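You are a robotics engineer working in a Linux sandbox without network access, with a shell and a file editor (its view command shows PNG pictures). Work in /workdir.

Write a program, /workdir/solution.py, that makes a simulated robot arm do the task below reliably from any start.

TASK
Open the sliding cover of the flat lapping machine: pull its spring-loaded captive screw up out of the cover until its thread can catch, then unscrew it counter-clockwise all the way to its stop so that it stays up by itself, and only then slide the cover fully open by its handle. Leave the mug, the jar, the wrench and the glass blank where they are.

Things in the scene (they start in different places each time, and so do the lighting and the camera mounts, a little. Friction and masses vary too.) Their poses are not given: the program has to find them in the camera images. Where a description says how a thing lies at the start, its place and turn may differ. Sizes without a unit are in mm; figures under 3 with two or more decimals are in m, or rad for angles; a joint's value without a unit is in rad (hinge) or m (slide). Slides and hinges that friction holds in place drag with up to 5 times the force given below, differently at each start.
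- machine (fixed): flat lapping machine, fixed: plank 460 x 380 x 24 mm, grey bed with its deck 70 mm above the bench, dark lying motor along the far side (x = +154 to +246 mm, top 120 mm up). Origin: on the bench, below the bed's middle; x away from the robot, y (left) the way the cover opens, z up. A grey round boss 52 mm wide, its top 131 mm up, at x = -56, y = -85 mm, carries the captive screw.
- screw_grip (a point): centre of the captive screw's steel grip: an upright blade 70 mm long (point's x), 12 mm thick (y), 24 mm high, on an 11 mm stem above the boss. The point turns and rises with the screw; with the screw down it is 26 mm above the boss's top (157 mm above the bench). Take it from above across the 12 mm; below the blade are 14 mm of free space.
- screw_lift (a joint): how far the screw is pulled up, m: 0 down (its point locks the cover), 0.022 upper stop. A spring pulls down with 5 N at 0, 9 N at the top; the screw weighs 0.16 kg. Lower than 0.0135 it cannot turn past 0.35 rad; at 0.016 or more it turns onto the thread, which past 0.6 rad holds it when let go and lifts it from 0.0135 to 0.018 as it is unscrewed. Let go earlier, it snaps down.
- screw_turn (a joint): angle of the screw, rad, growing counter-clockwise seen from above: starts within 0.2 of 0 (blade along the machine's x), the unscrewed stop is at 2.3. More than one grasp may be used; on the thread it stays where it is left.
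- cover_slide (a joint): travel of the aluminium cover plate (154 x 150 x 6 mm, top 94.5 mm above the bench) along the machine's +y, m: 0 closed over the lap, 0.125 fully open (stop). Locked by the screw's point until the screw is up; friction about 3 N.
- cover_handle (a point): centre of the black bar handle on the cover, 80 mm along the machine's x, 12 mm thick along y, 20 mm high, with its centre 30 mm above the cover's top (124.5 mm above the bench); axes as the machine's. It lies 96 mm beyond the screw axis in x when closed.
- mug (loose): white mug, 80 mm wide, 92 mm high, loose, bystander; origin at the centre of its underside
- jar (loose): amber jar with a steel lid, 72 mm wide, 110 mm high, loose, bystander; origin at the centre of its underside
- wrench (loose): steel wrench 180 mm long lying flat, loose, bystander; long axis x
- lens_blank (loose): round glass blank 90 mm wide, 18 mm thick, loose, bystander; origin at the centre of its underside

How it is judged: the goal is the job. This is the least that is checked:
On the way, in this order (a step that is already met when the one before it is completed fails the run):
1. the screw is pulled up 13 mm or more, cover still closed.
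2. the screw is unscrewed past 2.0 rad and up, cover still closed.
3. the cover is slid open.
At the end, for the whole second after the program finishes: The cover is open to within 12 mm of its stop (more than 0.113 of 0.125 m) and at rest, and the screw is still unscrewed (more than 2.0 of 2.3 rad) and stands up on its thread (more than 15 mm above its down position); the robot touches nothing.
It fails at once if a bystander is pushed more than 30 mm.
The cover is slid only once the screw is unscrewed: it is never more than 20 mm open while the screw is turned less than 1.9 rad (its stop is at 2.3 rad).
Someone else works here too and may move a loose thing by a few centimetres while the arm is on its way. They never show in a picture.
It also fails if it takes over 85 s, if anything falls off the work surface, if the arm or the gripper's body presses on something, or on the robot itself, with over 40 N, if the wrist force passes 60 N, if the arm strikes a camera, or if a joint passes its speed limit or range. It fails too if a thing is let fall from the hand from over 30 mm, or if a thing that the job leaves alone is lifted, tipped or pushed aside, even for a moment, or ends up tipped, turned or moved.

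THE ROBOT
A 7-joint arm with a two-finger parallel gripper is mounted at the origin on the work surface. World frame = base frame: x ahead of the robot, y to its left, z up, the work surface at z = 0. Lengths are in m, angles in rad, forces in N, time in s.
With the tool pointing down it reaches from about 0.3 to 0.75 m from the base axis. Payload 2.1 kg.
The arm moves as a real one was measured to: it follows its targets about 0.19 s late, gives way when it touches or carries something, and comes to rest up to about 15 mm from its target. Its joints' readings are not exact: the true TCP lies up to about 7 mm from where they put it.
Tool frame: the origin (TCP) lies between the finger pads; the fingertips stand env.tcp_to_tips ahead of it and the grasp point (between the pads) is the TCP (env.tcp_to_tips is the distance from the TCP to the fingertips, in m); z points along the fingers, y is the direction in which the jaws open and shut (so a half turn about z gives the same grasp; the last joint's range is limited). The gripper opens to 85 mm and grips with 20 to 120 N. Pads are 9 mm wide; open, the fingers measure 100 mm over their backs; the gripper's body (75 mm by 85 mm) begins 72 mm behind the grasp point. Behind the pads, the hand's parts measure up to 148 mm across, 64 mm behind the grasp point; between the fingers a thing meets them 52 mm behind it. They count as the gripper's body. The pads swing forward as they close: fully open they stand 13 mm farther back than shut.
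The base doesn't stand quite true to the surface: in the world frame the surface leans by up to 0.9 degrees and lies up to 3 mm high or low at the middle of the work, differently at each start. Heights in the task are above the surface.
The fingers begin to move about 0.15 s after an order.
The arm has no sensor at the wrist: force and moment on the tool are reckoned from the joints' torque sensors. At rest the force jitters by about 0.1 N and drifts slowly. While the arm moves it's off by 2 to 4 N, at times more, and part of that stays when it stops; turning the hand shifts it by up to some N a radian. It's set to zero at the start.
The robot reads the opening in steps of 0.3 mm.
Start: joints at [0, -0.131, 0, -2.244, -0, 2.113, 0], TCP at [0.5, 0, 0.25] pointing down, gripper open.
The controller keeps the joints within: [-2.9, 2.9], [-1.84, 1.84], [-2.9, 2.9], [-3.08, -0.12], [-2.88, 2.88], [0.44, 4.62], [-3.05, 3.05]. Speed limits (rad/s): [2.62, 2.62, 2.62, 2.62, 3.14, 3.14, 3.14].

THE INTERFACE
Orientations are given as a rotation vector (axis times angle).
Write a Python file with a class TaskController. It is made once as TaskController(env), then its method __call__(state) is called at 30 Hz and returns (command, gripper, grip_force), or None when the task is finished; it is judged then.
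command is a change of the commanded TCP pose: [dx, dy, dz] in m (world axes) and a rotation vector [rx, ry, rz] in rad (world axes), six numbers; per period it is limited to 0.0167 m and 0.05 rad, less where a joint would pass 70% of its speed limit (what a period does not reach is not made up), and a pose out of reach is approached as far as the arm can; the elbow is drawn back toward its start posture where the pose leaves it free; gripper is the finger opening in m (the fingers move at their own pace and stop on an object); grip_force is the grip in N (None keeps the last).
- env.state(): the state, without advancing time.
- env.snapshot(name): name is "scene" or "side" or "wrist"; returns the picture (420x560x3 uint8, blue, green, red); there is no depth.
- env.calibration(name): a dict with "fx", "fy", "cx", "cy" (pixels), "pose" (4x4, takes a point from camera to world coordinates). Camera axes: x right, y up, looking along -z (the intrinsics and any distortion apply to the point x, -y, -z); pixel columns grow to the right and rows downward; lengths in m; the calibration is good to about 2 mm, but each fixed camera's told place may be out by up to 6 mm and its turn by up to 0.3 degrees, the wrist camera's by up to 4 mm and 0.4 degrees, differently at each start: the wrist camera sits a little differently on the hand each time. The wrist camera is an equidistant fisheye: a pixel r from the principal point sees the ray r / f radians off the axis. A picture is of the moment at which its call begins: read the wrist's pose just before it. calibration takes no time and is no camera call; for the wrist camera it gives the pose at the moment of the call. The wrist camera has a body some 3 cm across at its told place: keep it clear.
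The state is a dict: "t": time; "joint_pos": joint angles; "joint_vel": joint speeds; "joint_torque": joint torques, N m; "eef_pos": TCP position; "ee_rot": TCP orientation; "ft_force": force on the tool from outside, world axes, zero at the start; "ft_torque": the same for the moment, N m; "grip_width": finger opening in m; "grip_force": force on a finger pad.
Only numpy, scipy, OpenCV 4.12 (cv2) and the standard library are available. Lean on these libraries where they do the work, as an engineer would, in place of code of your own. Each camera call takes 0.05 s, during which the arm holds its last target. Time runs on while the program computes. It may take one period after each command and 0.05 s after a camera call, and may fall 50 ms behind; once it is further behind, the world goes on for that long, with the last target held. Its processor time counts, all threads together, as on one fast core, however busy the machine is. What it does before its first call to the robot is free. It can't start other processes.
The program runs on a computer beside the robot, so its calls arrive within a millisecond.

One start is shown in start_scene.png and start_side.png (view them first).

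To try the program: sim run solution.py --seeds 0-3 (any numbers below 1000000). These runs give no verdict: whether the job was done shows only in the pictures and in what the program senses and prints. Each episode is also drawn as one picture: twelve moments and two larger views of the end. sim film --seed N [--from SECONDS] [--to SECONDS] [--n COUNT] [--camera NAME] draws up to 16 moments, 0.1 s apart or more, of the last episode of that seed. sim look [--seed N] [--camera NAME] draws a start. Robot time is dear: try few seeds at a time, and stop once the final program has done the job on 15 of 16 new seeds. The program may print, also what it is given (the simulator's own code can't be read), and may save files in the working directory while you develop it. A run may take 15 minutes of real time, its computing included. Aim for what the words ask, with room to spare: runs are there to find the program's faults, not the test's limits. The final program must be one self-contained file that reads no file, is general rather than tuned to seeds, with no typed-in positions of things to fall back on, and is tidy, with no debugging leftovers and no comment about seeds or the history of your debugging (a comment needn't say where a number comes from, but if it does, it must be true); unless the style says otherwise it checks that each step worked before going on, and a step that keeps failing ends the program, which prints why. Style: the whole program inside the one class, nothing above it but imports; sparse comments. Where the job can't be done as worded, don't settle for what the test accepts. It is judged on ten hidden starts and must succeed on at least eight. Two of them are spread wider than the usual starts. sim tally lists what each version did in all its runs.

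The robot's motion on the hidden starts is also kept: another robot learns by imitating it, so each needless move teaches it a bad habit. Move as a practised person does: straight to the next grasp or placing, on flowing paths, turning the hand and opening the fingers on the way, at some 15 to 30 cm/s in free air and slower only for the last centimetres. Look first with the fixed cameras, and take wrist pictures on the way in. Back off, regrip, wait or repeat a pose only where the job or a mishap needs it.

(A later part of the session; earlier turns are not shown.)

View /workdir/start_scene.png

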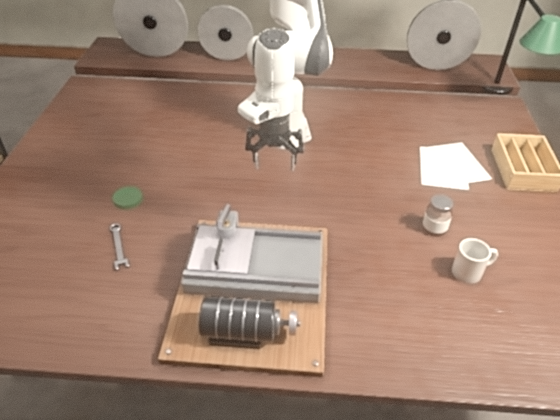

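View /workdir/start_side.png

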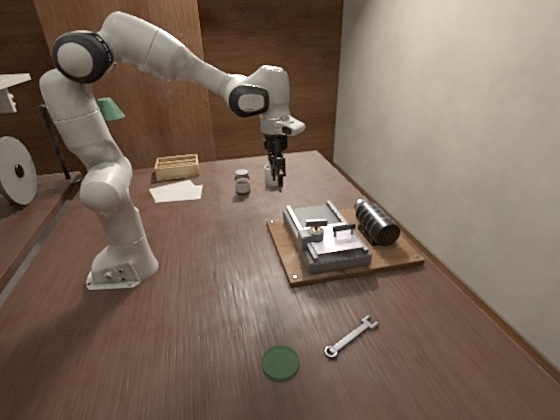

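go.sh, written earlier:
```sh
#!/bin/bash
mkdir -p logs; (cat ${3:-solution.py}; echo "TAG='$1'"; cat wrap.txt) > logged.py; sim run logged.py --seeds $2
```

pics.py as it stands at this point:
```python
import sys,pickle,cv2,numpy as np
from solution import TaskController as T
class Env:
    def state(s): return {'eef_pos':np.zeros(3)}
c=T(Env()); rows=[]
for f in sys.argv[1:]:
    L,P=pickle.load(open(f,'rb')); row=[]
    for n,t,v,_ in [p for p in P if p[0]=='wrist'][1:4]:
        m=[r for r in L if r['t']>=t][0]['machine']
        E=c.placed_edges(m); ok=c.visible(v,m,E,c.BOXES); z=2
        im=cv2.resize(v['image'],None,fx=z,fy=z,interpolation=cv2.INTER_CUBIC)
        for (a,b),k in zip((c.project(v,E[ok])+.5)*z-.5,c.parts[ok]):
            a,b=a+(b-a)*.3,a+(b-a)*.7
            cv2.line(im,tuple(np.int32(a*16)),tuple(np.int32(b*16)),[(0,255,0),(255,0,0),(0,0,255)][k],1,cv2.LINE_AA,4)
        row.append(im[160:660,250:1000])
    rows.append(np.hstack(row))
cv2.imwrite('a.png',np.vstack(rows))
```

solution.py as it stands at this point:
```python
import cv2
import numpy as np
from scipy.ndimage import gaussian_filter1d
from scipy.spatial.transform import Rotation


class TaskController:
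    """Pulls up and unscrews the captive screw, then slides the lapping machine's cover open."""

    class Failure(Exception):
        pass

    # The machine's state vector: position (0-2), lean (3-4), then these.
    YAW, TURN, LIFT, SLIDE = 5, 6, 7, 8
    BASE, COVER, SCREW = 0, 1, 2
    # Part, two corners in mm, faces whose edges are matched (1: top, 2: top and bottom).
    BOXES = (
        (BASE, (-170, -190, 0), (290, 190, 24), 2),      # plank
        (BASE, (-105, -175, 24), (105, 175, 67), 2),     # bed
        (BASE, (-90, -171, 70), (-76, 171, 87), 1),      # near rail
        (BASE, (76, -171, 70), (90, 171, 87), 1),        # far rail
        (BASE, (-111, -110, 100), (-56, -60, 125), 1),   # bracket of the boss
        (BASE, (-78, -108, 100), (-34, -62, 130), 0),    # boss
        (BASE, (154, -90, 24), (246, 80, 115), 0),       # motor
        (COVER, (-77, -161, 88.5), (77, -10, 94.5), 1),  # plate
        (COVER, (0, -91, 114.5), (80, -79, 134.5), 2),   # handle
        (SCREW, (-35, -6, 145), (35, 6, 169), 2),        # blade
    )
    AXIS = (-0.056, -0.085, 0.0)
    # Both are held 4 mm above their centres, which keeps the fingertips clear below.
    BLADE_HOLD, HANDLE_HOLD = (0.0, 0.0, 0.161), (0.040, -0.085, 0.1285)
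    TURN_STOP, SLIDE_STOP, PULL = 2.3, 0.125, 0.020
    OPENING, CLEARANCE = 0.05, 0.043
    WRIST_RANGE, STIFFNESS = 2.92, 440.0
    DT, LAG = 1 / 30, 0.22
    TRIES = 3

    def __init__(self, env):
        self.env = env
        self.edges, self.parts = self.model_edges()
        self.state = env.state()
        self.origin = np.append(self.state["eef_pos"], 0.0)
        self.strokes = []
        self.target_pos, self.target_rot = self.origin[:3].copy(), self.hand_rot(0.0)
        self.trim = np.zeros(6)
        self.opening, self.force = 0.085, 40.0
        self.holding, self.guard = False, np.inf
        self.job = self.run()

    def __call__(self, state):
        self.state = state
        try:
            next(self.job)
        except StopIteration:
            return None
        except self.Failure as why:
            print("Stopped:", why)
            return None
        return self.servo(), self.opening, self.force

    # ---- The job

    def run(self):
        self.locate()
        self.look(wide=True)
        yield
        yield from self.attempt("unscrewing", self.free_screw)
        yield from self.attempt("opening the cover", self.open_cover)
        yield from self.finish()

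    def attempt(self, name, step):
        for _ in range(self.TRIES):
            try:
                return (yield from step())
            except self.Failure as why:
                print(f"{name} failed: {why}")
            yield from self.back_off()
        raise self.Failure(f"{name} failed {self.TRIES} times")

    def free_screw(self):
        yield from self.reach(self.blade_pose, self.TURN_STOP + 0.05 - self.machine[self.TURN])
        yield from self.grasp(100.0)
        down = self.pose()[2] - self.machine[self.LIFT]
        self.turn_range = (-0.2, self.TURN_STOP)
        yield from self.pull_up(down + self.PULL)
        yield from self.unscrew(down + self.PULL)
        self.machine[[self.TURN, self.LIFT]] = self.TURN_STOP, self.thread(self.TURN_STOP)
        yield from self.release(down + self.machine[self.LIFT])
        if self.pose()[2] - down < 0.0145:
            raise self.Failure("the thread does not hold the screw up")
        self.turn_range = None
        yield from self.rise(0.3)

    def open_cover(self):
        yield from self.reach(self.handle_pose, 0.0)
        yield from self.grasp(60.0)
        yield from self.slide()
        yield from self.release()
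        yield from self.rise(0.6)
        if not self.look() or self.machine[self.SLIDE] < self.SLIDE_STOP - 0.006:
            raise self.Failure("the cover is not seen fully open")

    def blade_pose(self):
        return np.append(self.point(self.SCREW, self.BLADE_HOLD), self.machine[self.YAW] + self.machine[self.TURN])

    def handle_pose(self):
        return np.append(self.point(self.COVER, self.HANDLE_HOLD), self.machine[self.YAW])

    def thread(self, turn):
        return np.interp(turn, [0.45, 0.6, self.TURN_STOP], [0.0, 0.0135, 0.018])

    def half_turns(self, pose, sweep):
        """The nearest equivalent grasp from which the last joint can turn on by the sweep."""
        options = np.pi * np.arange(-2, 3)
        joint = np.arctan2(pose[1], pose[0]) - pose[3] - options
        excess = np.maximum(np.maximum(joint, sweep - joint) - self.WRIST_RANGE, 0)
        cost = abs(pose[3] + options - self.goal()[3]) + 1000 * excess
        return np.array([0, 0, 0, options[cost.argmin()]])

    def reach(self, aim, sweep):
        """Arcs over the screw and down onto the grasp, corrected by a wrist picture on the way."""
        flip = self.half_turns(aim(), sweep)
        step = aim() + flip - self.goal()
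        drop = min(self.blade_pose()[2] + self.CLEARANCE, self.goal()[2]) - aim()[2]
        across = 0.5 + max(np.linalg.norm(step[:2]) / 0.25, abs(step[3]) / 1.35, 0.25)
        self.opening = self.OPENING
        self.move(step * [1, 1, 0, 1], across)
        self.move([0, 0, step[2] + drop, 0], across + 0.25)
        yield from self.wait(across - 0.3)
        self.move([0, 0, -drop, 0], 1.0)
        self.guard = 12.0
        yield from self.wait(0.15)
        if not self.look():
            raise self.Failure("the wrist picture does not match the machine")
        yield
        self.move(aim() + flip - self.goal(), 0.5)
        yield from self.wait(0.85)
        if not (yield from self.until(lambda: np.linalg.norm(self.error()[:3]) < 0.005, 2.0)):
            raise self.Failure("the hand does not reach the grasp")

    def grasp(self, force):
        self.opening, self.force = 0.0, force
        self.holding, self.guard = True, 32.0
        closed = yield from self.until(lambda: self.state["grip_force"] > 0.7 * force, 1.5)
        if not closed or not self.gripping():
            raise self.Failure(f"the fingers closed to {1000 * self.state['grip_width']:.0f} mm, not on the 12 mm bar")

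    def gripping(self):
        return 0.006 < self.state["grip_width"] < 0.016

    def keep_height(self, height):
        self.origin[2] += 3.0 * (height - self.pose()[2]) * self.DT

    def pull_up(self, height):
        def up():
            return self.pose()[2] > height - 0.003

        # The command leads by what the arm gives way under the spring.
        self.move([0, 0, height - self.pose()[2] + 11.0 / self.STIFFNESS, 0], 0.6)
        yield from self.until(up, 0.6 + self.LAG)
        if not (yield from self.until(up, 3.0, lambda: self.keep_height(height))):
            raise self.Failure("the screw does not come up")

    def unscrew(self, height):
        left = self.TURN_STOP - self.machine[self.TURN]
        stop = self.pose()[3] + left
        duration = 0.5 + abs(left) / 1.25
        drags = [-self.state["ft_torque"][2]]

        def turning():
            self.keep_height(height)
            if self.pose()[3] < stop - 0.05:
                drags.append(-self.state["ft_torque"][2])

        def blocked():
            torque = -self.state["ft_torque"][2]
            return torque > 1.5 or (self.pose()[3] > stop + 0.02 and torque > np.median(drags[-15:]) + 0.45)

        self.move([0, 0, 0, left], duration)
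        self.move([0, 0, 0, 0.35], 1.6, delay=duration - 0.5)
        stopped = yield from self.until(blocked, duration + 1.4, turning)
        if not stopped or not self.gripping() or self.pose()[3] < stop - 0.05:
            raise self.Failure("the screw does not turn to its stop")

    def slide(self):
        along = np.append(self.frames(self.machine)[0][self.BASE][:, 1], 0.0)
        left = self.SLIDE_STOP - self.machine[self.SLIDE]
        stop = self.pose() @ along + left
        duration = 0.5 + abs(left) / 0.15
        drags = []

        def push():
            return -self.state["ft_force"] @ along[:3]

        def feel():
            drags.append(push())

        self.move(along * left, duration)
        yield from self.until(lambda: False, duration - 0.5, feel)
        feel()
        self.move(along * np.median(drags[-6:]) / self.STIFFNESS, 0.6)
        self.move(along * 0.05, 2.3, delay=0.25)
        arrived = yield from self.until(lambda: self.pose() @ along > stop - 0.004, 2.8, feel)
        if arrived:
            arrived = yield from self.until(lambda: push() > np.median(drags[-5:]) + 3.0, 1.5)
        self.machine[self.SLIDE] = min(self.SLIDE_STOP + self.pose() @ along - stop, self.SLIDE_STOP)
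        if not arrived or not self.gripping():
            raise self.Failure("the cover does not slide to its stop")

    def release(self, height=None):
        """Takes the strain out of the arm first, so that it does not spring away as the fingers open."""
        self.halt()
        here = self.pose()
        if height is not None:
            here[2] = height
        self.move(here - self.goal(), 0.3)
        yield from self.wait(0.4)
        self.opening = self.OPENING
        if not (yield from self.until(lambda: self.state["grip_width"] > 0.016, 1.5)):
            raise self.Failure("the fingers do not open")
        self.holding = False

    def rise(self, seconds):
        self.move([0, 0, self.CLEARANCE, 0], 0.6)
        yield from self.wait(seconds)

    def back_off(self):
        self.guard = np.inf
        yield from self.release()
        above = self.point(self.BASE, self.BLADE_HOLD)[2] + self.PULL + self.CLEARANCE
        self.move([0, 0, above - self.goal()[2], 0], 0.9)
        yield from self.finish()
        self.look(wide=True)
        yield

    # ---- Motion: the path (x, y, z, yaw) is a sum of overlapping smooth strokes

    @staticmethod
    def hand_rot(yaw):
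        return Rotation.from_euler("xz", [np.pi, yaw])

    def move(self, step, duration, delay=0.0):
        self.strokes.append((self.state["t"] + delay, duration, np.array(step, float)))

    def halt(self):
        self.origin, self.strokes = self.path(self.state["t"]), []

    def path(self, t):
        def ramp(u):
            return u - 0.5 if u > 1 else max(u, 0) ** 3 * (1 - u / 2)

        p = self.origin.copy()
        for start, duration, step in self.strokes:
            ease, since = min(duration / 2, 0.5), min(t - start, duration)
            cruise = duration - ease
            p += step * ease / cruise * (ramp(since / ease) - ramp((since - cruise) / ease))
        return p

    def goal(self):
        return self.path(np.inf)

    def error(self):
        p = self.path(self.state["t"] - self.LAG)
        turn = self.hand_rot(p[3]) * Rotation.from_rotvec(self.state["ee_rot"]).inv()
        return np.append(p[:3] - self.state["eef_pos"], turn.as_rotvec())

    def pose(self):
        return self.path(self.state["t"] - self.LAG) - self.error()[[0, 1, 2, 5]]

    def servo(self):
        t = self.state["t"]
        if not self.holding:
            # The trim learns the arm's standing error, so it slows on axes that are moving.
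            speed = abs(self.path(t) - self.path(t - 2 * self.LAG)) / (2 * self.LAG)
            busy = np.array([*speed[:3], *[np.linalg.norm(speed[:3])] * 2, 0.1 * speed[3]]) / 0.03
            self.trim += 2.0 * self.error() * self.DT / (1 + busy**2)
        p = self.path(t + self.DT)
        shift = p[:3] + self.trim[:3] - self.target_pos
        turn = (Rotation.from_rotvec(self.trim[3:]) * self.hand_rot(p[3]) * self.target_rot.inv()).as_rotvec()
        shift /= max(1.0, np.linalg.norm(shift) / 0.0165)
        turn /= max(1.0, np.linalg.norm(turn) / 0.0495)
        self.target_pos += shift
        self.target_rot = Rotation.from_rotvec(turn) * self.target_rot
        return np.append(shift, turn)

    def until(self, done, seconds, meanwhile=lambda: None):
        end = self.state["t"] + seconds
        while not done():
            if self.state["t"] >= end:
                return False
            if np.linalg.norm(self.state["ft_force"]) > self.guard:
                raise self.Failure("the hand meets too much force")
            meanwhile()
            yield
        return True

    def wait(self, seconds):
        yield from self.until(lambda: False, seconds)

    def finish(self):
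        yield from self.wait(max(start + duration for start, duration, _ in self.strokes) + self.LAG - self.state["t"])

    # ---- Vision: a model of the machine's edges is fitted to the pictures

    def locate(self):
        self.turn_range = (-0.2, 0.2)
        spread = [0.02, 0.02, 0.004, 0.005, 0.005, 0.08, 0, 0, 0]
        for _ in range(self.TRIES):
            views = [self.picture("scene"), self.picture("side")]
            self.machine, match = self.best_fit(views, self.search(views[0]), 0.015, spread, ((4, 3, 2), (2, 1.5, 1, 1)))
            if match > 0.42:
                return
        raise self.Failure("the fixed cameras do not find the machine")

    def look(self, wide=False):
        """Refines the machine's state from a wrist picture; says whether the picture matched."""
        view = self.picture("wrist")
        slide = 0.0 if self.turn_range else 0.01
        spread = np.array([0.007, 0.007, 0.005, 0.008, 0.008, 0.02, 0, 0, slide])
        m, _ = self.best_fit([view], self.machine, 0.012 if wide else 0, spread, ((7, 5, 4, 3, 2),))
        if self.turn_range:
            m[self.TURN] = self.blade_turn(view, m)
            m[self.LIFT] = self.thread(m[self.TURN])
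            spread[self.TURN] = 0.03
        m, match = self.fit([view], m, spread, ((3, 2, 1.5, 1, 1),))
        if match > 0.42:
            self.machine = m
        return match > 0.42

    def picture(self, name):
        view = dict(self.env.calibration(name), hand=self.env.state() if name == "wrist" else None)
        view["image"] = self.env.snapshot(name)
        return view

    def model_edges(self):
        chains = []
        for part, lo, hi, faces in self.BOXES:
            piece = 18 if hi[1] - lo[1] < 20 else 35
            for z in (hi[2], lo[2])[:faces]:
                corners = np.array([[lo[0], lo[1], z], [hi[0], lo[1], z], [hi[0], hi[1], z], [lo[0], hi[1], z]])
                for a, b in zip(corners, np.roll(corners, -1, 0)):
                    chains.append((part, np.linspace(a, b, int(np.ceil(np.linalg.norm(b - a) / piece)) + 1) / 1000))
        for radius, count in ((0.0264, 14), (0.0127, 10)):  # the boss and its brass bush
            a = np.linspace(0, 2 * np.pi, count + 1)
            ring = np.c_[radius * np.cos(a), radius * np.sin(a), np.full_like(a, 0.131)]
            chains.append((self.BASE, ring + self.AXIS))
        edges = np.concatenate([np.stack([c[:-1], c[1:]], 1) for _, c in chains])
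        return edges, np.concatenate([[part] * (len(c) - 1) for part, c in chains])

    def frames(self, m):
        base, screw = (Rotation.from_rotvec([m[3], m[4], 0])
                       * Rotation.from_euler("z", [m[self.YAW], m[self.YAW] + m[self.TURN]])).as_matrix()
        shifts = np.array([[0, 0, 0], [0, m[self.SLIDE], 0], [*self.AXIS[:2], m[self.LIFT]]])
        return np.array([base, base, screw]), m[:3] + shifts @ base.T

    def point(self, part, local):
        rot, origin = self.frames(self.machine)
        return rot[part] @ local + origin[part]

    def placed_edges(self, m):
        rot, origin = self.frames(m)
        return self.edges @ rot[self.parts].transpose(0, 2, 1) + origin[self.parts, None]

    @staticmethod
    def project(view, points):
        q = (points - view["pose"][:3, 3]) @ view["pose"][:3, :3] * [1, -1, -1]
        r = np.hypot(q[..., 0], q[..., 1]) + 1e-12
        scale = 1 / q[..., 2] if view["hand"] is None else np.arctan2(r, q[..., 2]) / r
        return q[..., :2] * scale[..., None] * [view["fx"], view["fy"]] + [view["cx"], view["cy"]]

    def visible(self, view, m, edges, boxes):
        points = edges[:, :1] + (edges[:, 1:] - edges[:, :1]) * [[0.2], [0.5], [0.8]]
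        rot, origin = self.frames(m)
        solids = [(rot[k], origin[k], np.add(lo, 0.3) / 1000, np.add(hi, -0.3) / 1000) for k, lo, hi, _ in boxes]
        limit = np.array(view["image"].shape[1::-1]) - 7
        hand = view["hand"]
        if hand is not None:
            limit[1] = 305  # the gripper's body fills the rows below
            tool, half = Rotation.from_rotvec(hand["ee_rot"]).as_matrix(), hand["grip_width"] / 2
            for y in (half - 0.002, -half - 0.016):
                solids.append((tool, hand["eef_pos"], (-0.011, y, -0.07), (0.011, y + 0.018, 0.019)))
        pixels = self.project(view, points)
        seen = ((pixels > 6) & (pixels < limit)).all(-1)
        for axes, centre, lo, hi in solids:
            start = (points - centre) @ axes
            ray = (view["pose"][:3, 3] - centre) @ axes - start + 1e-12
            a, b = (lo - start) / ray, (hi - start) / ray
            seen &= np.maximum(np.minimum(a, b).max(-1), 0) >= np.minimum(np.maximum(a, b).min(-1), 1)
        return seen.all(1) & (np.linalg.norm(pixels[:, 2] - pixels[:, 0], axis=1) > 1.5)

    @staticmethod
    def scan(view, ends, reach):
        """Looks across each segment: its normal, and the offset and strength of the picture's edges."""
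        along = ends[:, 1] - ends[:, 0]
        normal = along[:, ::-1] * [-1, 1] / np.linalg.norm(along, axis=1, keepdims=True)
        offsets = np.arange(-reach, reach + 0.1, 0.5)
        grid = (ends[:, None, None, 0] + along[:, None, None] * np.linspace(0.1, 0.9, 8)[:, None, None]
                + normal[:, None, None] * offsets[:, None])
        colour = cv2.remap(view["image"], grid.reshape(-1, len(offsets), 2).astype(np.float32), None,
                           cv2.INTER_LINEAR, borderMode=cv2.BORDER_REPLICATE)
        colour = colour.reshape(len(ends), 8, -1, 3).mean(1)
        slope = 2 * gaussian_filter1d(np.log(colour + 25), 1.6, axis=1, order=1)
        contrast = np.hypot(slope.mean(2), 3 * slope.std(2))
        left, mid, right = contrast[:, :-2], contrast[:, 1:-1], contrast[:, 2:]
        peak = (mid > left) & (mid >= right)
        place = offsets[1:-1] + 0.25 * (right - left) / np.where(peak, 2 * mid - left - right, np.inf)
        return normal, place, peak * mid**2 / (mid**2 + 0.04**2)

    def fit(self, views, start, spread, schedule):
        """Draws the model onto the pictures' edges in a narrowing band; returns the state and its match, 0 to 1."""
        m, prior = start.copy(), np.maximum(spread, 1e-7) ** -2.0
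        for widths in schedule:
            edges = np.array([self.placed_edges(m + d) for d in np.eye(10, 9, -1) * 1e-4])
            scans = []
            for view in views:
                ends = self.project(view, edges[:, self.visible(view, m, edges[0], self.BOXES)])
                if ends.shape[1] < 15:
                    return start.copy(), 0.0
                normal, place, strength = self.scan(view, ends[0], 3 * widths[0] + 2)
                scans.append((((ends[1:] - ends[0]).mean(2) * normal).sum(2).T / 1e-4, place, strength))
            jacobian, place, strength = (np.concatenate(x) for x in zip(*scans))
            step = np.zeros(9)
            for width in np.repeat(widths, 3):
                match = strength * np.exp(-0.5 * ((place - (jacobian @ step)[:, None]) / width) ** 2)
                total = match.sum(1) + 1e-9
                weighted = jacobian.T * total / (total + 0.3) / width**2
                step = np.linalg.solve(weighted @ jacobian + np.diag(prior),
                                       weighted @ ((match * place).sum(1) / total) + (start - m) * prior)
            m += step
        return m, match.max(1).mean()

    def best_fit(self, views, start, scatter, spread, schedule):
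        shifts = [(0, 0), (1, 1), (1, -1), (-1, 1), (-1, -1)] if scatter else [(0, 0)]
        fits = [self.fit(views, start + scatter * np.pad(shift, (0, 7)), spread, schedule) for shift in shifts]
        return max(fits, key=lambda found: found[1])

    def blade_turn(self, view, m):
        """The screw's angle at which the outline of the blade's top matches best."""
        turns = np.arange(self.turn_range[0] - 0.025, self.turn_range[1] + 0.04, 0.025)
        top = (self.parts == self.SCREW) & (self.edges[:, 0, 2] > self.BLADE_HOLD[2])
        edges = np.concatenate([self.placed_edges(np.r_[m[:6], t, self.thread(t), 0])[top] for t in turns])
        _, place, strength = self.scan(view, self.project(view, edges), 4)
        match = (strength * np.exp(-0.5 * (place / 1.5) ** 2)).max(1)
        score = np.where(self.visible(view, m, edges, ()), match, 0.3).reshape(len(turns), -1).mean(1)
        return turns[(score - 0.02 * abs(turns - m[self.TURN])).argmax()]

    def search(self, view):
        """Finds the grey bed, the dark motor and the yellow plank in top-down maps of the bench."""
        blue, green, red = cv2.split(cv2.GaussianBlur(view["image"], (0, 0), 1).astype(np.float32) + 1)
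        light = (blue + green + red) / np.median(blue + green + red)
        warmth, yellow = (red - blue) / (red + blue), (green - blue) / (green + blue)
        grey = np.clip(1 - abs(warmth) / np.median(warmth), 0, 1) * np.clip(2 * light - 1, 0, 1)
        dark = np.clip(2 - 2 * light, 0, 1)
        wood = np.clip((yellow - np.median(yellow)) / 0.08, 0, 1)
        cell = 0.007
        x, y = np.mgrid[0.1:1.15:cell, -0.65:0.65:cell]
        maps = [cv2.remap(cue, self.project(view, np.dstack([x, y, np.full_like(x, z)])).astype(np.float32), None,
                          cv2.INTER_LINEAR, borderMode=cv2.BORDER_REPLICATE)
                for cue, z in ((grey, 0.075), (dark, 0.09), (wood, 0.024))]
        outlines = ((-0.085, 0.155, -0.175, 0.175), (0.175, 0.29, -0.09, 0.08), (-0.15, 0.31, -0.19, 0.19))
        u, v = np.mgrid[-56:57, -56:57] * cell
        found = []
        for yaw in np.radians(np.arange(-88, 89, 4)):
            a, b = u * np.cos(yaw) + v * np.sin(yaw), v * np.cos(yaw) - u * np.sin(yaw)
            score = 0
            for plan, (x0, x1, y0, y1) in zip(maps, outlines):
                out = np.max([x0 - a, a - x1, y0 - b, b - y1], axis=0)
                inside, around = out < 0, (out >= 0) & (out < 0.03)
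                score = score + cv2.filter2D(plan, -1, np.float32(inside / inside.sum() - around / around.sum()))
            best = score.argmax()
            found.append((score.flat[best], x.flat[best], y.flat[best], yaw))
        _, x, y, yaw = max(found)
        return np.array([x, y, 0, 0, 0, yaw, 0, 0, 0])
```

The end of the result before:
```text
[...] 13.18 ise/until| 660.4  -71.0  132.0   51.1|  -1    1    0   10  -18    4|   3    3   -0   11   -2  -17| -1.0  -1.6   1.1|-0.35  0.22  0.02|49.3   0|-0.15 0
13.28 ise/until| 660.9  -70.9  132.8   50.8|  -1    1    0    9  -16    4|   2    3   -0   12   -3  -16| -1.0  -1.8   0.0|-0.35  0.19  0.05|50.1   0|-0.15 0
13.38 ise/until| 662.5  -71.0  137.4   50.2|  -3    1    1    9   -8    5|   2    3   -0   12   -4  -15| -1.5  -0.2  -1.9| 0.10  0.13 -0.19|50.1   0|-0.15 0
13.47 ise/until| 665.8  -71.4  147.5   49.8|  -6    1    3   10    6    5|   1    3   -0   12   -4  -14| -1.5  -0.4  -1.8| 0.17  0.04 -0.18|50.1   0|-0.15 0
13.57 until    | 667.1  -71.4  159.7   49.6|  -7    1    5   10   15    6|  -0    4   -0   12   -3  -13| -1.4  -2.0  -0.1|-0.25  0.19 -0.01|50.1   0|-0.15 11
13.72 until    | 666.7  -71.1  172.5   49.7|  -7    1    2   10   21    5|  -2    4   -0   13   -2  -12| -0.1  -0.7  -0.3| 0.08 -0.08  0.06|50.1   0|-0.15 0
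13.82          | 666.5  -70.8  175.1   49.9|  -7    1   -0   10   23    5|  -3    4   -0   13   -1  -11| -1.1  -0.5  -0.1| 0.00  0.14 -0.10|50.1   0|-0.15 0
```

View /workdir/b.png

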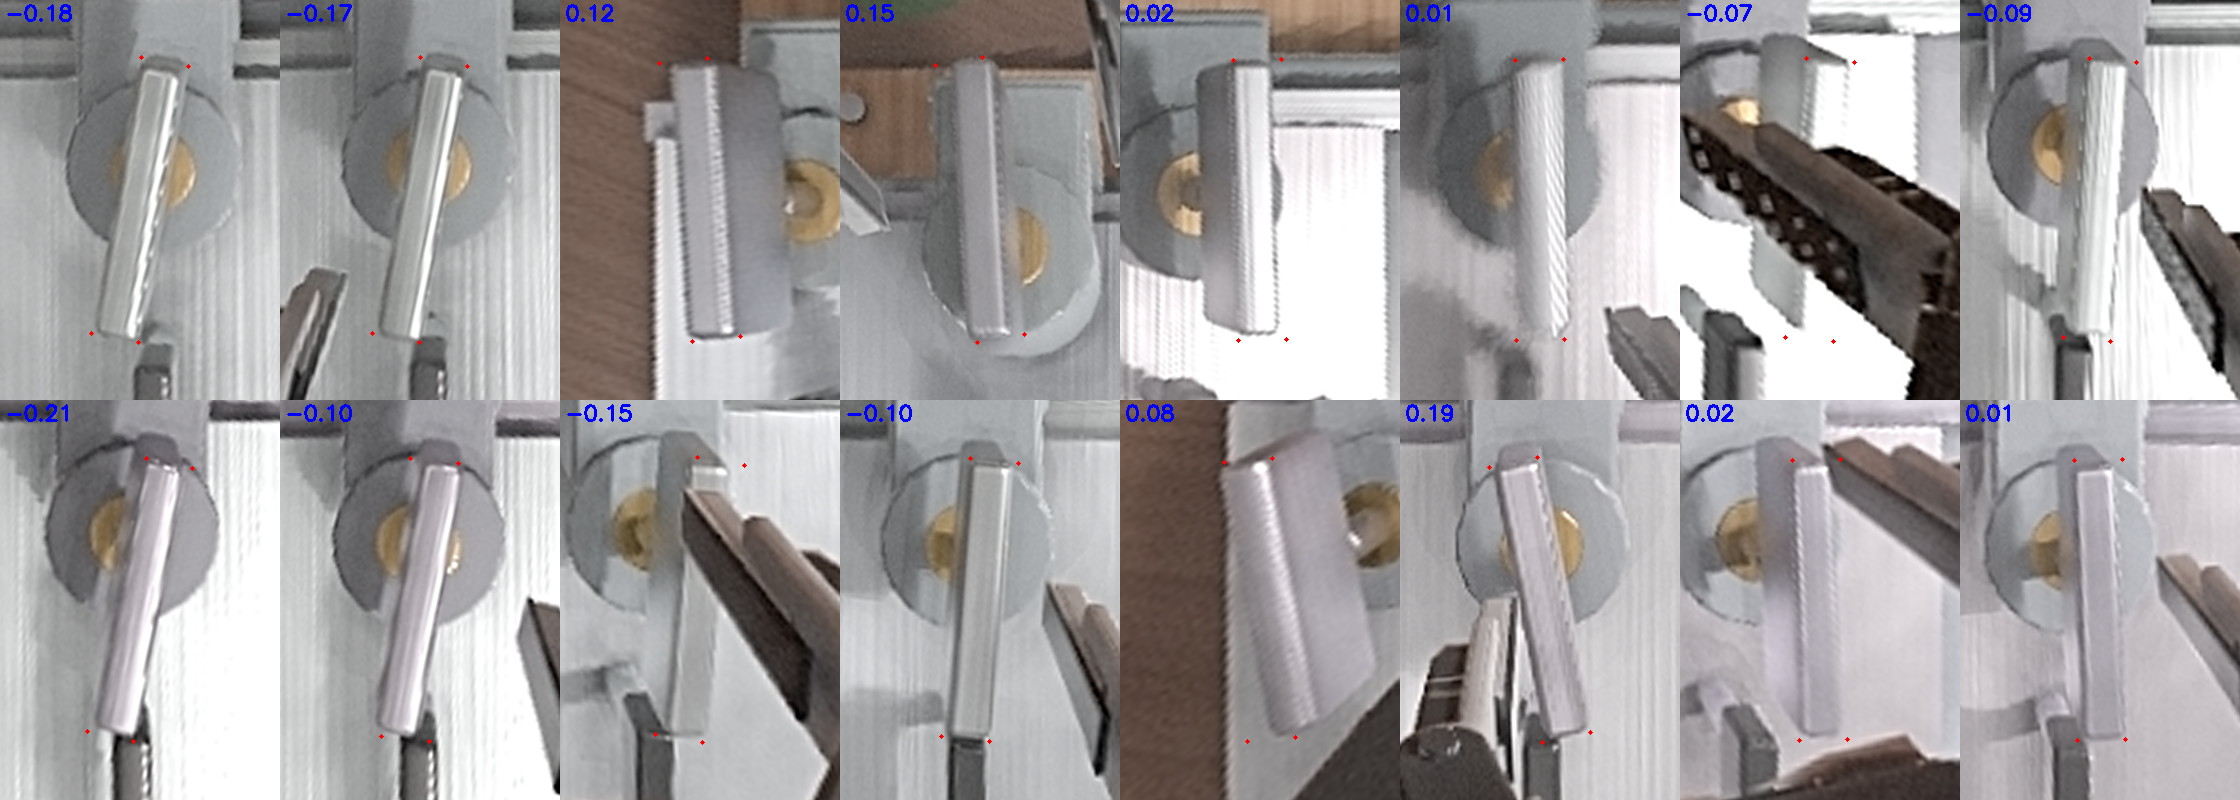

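```bash
cd /workdir; python3 - <<'E'
s=open('solution.py').read()
def rep(a,b):
    global s
    assert s.count(a)==1,a
    s=s.replace(a,b)
rep("(0, -91, 114.5), (80, -79, 134.5), 2),   #","(1, -90.4, 115), (79, -79.6, 134), 2),   #")
rep("(-35, -6, 145), (35, 6, 169), 2),        #","(-34, -5.3, 145), (34, 5.3, 169), 2),    #")
rep("    # Part, two corners in mm, faces whose edges are matched (1: top, 2: top and bottom).","    # Part, two corners in mm (inset where rounded), faces whose edges are matched (1: top, 2: top and bottom).")
rep("        self.holding, self.guard = False, np.inf\n","        self.holding = False\n        self.guard(25.0)\n")
rep("self.guard = 12.0","self.guard(13.0)")
rep("        self.holding, self.guard = True, 32.0\n","        self.holding = True\n        self.guard(32.0)\n")
rep("self.guard = np.inf","self.guard(np.inf)")
rep("""        yield from self.finish()
        self.look(wide=True)""","""        yield from self.finish()
        self.guard(25.0)
        self.look(wide=True)""")
rep("""np.linalg.norm(self.state["ft_force"]) > self.guard:""","""np.linalg.norm(self.state["ft_force"] - self.tare) > self.force_limit:""")
rep("    def until(",'''    def guard(self, limit):
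        self.tare, self.force_limit = self.state["ft_force"].copy(), limit

    def until(''')
rep('''            torque = -self.state["ft_torque"][2]
            return torque > 1.5 or (self.pose()[3] > stop + 0.02 and torque > np.median(drags[-15:]) + 0.45)
''','''            extra = -self.state["ft_torque"][2] - np.median(drags[-15:])
            return extra > (0.45 if self.pose()[3] > stop + 0.02 else 1.3)
''')
rep("self.move(along * left, duration)","self.move(along * (left - 0.006), duration)")
rep("self.move(along * 0.05, 2.3, delay=0.25)","self.move(along * 0.06, 2.5, delay=0.25)")
rep("stop - 0.004, 2.8, feel","stop - 0.007, 3.0, feel")
rep("""    def open_cover(self):
""","""    def open_cover(self):
        if self.seen_open:
            return
""")
rep("""        if not self.look() or self.machine[self.SLIDE] < self.SLIDE_STOP - 0.006:
""","""        self.look()
        if not self.seen_open:
""")
a=s.index("        slide = 0.0 if self.turn_range"); b=s.index("    def picture(")
s=s[:a]+'''        spread = np.array([0.007, 0.007, 0.005, 0.008, 0.008, 0.02, 0, 0, 0])
        m, _ = self.best_fit([view], self.machine, 0.012 if wide else 0, spread, ((7, 5, 4, 3, 2),))
        if self.turn_range:
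            turns = np.arange(self.turn_range[0], self.turn_range[1] + 0.01, 0.025)
            m = self.best_state(view, m, self.SCREW, [np.r_[m[:6], t, self.thread(t), 0] for t in turns])
            spread[self.TURN] = 0.03
        else:
            slides = np.linspace(0, self.SLIDE_STOP, 64)
            m = self.best_state(view, m, self.COVER, [np.r_[m[:8], s] for s in slides])
            spread[self.SLIDE] = 0.003
        m, match = self.fit([view], m, spread, ((3, 2, 1.5, 1, 1),))
        if match < self.MATCH:
            return False
        self.machine, self.seen_open = m, m[self.SLIDE] > self.SLIDE_STOP - 0.006
        return True

'''+s[b:]
rep("            if match > 0.42:","            if match > self.MATCH:")
rep("    TRIES = 3\n","    MATCH, TRIES = 0.42, 3\n")
rep("        self.turn_range = (-0.2, 0.2)\n","")
rep("        self.job = self.run()","        self.machine, self.turn_range, self.seen_open = np.zeros(9), (-0.2, 0.2), False\n        self.job = self.run()")
a=s.index("    def blade_turn("); b=s.index("    def search(")
s=s[:a]+'''    def best_state(self, view, m, part, states):
        """The state in which the outline of a moving part's upper faces matches best."""
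        rise = self.edges[:, 0, 2]
        top = (self.parts == part) & ((rise == rise[self.parts == part].max()) | (rise < 0.1))
        edges = np.concatenate([self.placed_edges(state)[top] for state in states])
        _, place, strength = self.scan(view, self.project(view, edges), 4)
        match = (strength * np.exp(-0.5 * (place / 1.5) ** 2)).max(1)
        score = np.where(self.visible(view, m, edges, ()), match, 0.3).reshape(len(states), -1).mean(1)
        self._sc=score
        return states[score.argmax()]

'''+s[b:]
open('solution.py','w').write(s)
E
cat > off2.py <<'E'
import pickle,sys,numpy as np,cv2,glob,time
from solution import TaskController as T
np.set_printoptions(suppress=True,linewidth=220)
class Env:
    def state(s): return {'eef_pos':np.zeros(3),'ft_force':np.zeros(3)}
c=T(Env()); rng=np.random.default_rng(0)
for f in sorted(glob.glob('logs/[b-z]_*')):
    L,P=pickle.load(open(f,'rb')); out=f[5:-4]
    for i,(n,t,v,m0) in enumerate([p for p in P if p[0]=='wrist'][:4]):
        c.picture=lambda n:v; c.turn_range=(-.2,.2) if i<2 else None; r=[]
        for k in range(6):
            c.machine=m0+(k>0)*rng.uniform(-1,1,9)*[.005,.005,.003,0,0,.01,0,0,0]
            if i==3 and k==5: c.machine[8]=0.05
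            t=time.time(); ok=c.look(i==0); t=time.time()-t; r.append(c.machine[6 if i<2 else 8] if ok else np.nan)
        sc=c._sc; j=sc.argmax(); rest=np.delete(sc,np.arange(max(j-3,0),min(j+4,len(sc))))
        out+=f" | {min(r)*1000:5.0f} {max(r)*1000:5.0f} sc {sc.max():.2f}/{rest.max():.2f} {t*1000:.0f}ms"
        if i==1:
            c.turn_range=(-.2,2.3); c.look(); out+=f' full {c.machine[6]:.2f}'
    print(out)
E
python3 off2.py
```

```text
b_0522_0573 |  -207  -207 sc 0.71/0.56 40ms |  -172  -172 sc 0.69/0.50 13ms full -0.17 |     1     1 sc 0.77/0.39 27ms |   126   126 sc 0.72/0.46 26ms
b_0523_0401 |    35    35 sc 0.75/0.74 40ms |    21    34 sc 0.64/0.55 14ms full 0.02 |     0     0 sc 0.74/0.34 26ms |   126   126 sc 0.59/0.47 25ms
b_0564_0646 |    28    29 sc 0.70/0.56 40ms |    21    48 sc 0.62/0.45 13ms full 0.02 |    -1    -1 sc 0.62/0.39 27ms |   124   125 sc 0.59/0.46 24ms
b_0628_0673 |  -200  -125 sc 0.34/0.33 34ms |   -53   -52 sc 0.69/0.53 12ms full -0.05 |    -0     0 sc 0.73/0.44 25ms |   125   125 sc 0.61/0.50 22ms
c_0565_0633 |  -129  -126 sc 0.75/0.63 39ms |  -199   -88 sc 0.76/0.76 12ms full -0.09 |     1     1 sc 0.82/0.35 26ms |   126   126 sc 0.64/0.46 25ms
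c_0610_0663 |  -177   -27 sc 0.35/0.35 33ms |   -84   -68 sc 0.74/0.57 11ms full -0.08 |     1     1 sc 0.79/0.36 27ms |   126   126 sc 0.54/0.49 27ms
c_0620_0386 |    92   159 sc 0.57/0.53 35ms |   192   193 sc 0.51/0.47 12ms full 0.19 |     0     0 sc 0.78/0.38 26ms |   115   126 sc 0.48/0.47 25ms
c_0640_0624 |    17    33 sc 0.43/0.34 35ms |    37    49 sc 0.61/0.43 13ms full 0.04 |    -1    -1 sc 0.74/0.47 23ms |   123   125 sc 0.56/0.45 25ms
```

```bash
cd /workdir; python3 - <<'E'
s=open('solution.py').read()
def rep(a,b):
    global s
    assert s.count(a)==1,a
    s=s.replace(a,b)
rep("def scan(view, ends, reach):","def scan(view, ends, reach, clear=0.04):")
rep("mid**2 + 0.04**2","mid**2 + clear**2")
a=s.index("        if self.turn_range:\n            turns"); b=s.index("        m, match = self.fit([view], m, spread, ((3, 2")
s=s[:a]+'''        if self.turn_range:
            m[self.TURN] = self.blade_turn(view, m)
            m[self.LIFT] = self.thread(m[self.TURN])
        else:
            m[self.SLIDE] = self.cover_slide(view, m)
            spread[self.SLIDE] = 0.003
'''+s[b:]
a=s.index("    def best_state("); b=s.index("    def search(")
s=s[:a]+'''    def sample(self, view, states, part, points):
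        """Log brightness at points of a moving part, for each of several states."""
        rot, origin = (np.array(x)[:, part] for x in zip(*map(self.frames, states)))
        placed = points.reshape(-1, 3) @ rot.transpose(0, 2, 1) + origin[:, None]
        values = cv2.remap(view["image"], self.project(view, placed).astype(np.float32), None,
                           cv2.INTER_LINEAR, borderMode=cv2.BORDER_REPLICATE)
        return np.log(values.mean(2) + 25).reshape(len(states), *points.shape[:-1])

    def blade_turn(self, view, m):
        """The angle at which the blade's long edges stay sharpest when averaged along it."""
        turns = np.arange(self.turn_range[0], self.turn_range[1] + 0.01, 0.02)
        x, y = np.mgrid[-0.03:0.0301:0.002, -0.008:0.0081:0.0005]
        patches = self.sample(view, [np.r_[m[:6], t, self.thread(t), 0] for t in turns], self.SCREW,
                              np.dstack([x, y, np.full_like(x, 0.168)]))
        slopes = np.clip(patches[..., 2:] - patches[..., :-2], -0.1, 0.1)
        self._sc=(slopes.mean(1) ** 2).sum(1)
        return turns[(slopes.mean(1) ** 2).sum(1).argmax()]

    def cover_slide(self, view, m):
        """The travel at which the handle's top is darkest against the plate on both sides."""
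        slides = np.linspace(0, self.SLIDE_STOP, 64)
        x, y = np.meshgrid(np.linspace(-0.03, 0.03, 15), [-0.011, -0.003, 0.003, 0.011], indexing="ij")
        patches = self.sample(view, [np.r_[m[:8], s] for s in slides], self.COVER,
                              np.dstack([x, y, np.full_like(x, 0.005)]) + self.HANDLE_HOLD)
        contrast = patches[..., ::3].min(2) - patches[..., 1:3].mean(2)
        self._sc=np.median(contrast,1)
        return slides[np.median(contrast, 1).argmax()]

'''+s[b:]
rep("def scan(view, ends, reach, clear=0.04):","def scan(view, ends, reach):")
rep("mid**2 + clear**2","mid**2 + 0.04**2")
open('solution.py','w').write(s)
E
sed -i 's/max(j-3,0),min(j+4/max(j-4,0),min(j+5/; s/sc {sc.max():.2f}\/{rest.max():.2f}/sc {sc.max():.3f}\/{rest.max():.3f}/' off2.py; python3 off2.py
```

```text
b_0522_0573 |  -180  -160 sc 0.100/0.021 36ms |  -180  -160 sc 0.096/0.022 11ms full -0.16 |     1     1 sc 0.405/0.070 13ms |   126   126 sc 0.347/0.139 12ms
b_0523_0401 |    60    60 sc 0.091/0.014 35ms |    60    60 sc 0.096/0.025 12ms full 0.04 |     0     0 sc 0.305/0.060 12ms |   126   126 sc 0.437/0.136 11ms
b_0564_0646 |    40    40 sc 0.099/0.035 39ms |    40    40 sc 0.091/0.054 11ms full 0.04 |    -1    -1 sc 0.410/0.104 11ms |   124   125 sc 0.376/0.248 10ms
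b_0628_0673 |   -80   -60 sc 0.014/0.012 29ms |   -60   -60 sc 0.096/0.035 11ms full -0.06 |    -0     0 sc 0.632/0.090 10ms |   125   125 sc 0.778/0.356 10ms
c_0565_0633 |  -180  -180 sc 0.119/0.039 36ms |  -180  -180 sc 0.130/0.033 12ms full -0.18 |     1     1 sc 0.472/0.077 12ms |   126   126 sc 0.342/0.208 11ms
c_0610_0663 |   -80   -80 sc 0.041/0.006 30ms |   -80   -80 sc 0.085/0.010 10ms full -0.08 |     1     1 sc 0.519/0.096 12ms |   126   126 sc 0.842/0.243 11ms
c_0620_0386 |   160   200 sc 0.055/0.038 30ms |   200   200 sc 0.062/0.019 11ms full 0.20 |     0     0 sc 0.565/0.088 12ms |   126   126 sc 0.888/0.208 11ms
c_0640_0624 |    60    60 sc 0.041/0.009 33ms |    40    40 sc 0.069/0.007 12ms full 0.04 |    -1    -1 sc 0.393/0.104 11ms |   123   125 sc 0.601/0.190 11ms
```

```bash
cd /workdir; python3 - <<'E'
s=open('solution.py').read()
def rep(a,b):
    global s
    assert s.count(a)==1,a
    s=s.replace(a,b)
rep("        self._sc=(slopes.mean(1) ** 2).sum(1)\n","")
rep("""        self._sc=np.median(contrast,1)
        return slides[np.median(contrast, 1).argmax()]
""","""        expected = np.exp(-(((slides - m[self.SLIDE]) / 0.008) ** 2))
        return slides[(np.median(contrast, 1) * (1 + expected)).argmax()]
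""")
open('solution.py','w').write(s)
f=s+'''

_B0=TaskController
class TaskController(_B0):
    n_pull=0; n_un=0; n_sl=0
    def pull_up(s,h):
        s.n_pull+=1
        if s.n_pull==1:
            print('FAULT: too low'); h-=0.012
        s._h=h
        yield from super().pull_up(h)
    def unscrew(s,h):
        s.n_un+=1
        if s.n_un==2:
            print('FAULT: lets go half way')
            s.move([0,0,0,1.2],1.5); yield from s.finish(); raise s.Failure('injected')
        yield from super().unscrew(s._h)
    def slide(s):
        s.n_sl+=1
        if s.n_sl==1:
            print('FAULT: short slide, believed complete')
            a=np.append(s.frames(s.machine)[0][0][:,1],0); s.move(a*.085,1.0); yield from s.finish(); s.machine[8]=.125; return
        yield from super().slide()
    def look(s,wide=False):
        r=super().look(wide); print(round(s.state['t'],1),r,np.round(s.machine[6:],3)); return r
'''
open('fault.py','w').write(f)
E
sed -i "s/return {'eef_pos':np.zeros(3)}/return {'eef_pos':np.zeros(3),'ft_force':np.zeros(3)}/" summ.py pics.py bl.py; ./go.sh f 20 fault.py
```

```text
seed 20: ran (22.08 s, 0.32 s of it while the program computed)
  peaks (forces smoothed over 0.04 s; joint_speed as a share of its limit): {'wrist_N': 18.91, 'joint_speed': 0.46}
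  printed:
    0.0 True [-0.04  0.   -0.  ]
    1.1 True [-0.04 -0.    0.  ]
    FAULT: too low
    8.9 True [2.3   0.018 0.001]
    FAULT: short slide, believed complete
    12.8 True [2.3   0.018 0.055]
    opening the cover failed: the cover is not seen fully open
    14.3 True [2.3   0.018 0.054]
    15.1 True [2.3   0.018 0.055]
    20.4 True [2.3   0.018 0.126]
    logs/f_0547_0619.pkl
seed 20 drawn, picture: /workdir/pics/film_26_20.png
1 run
```

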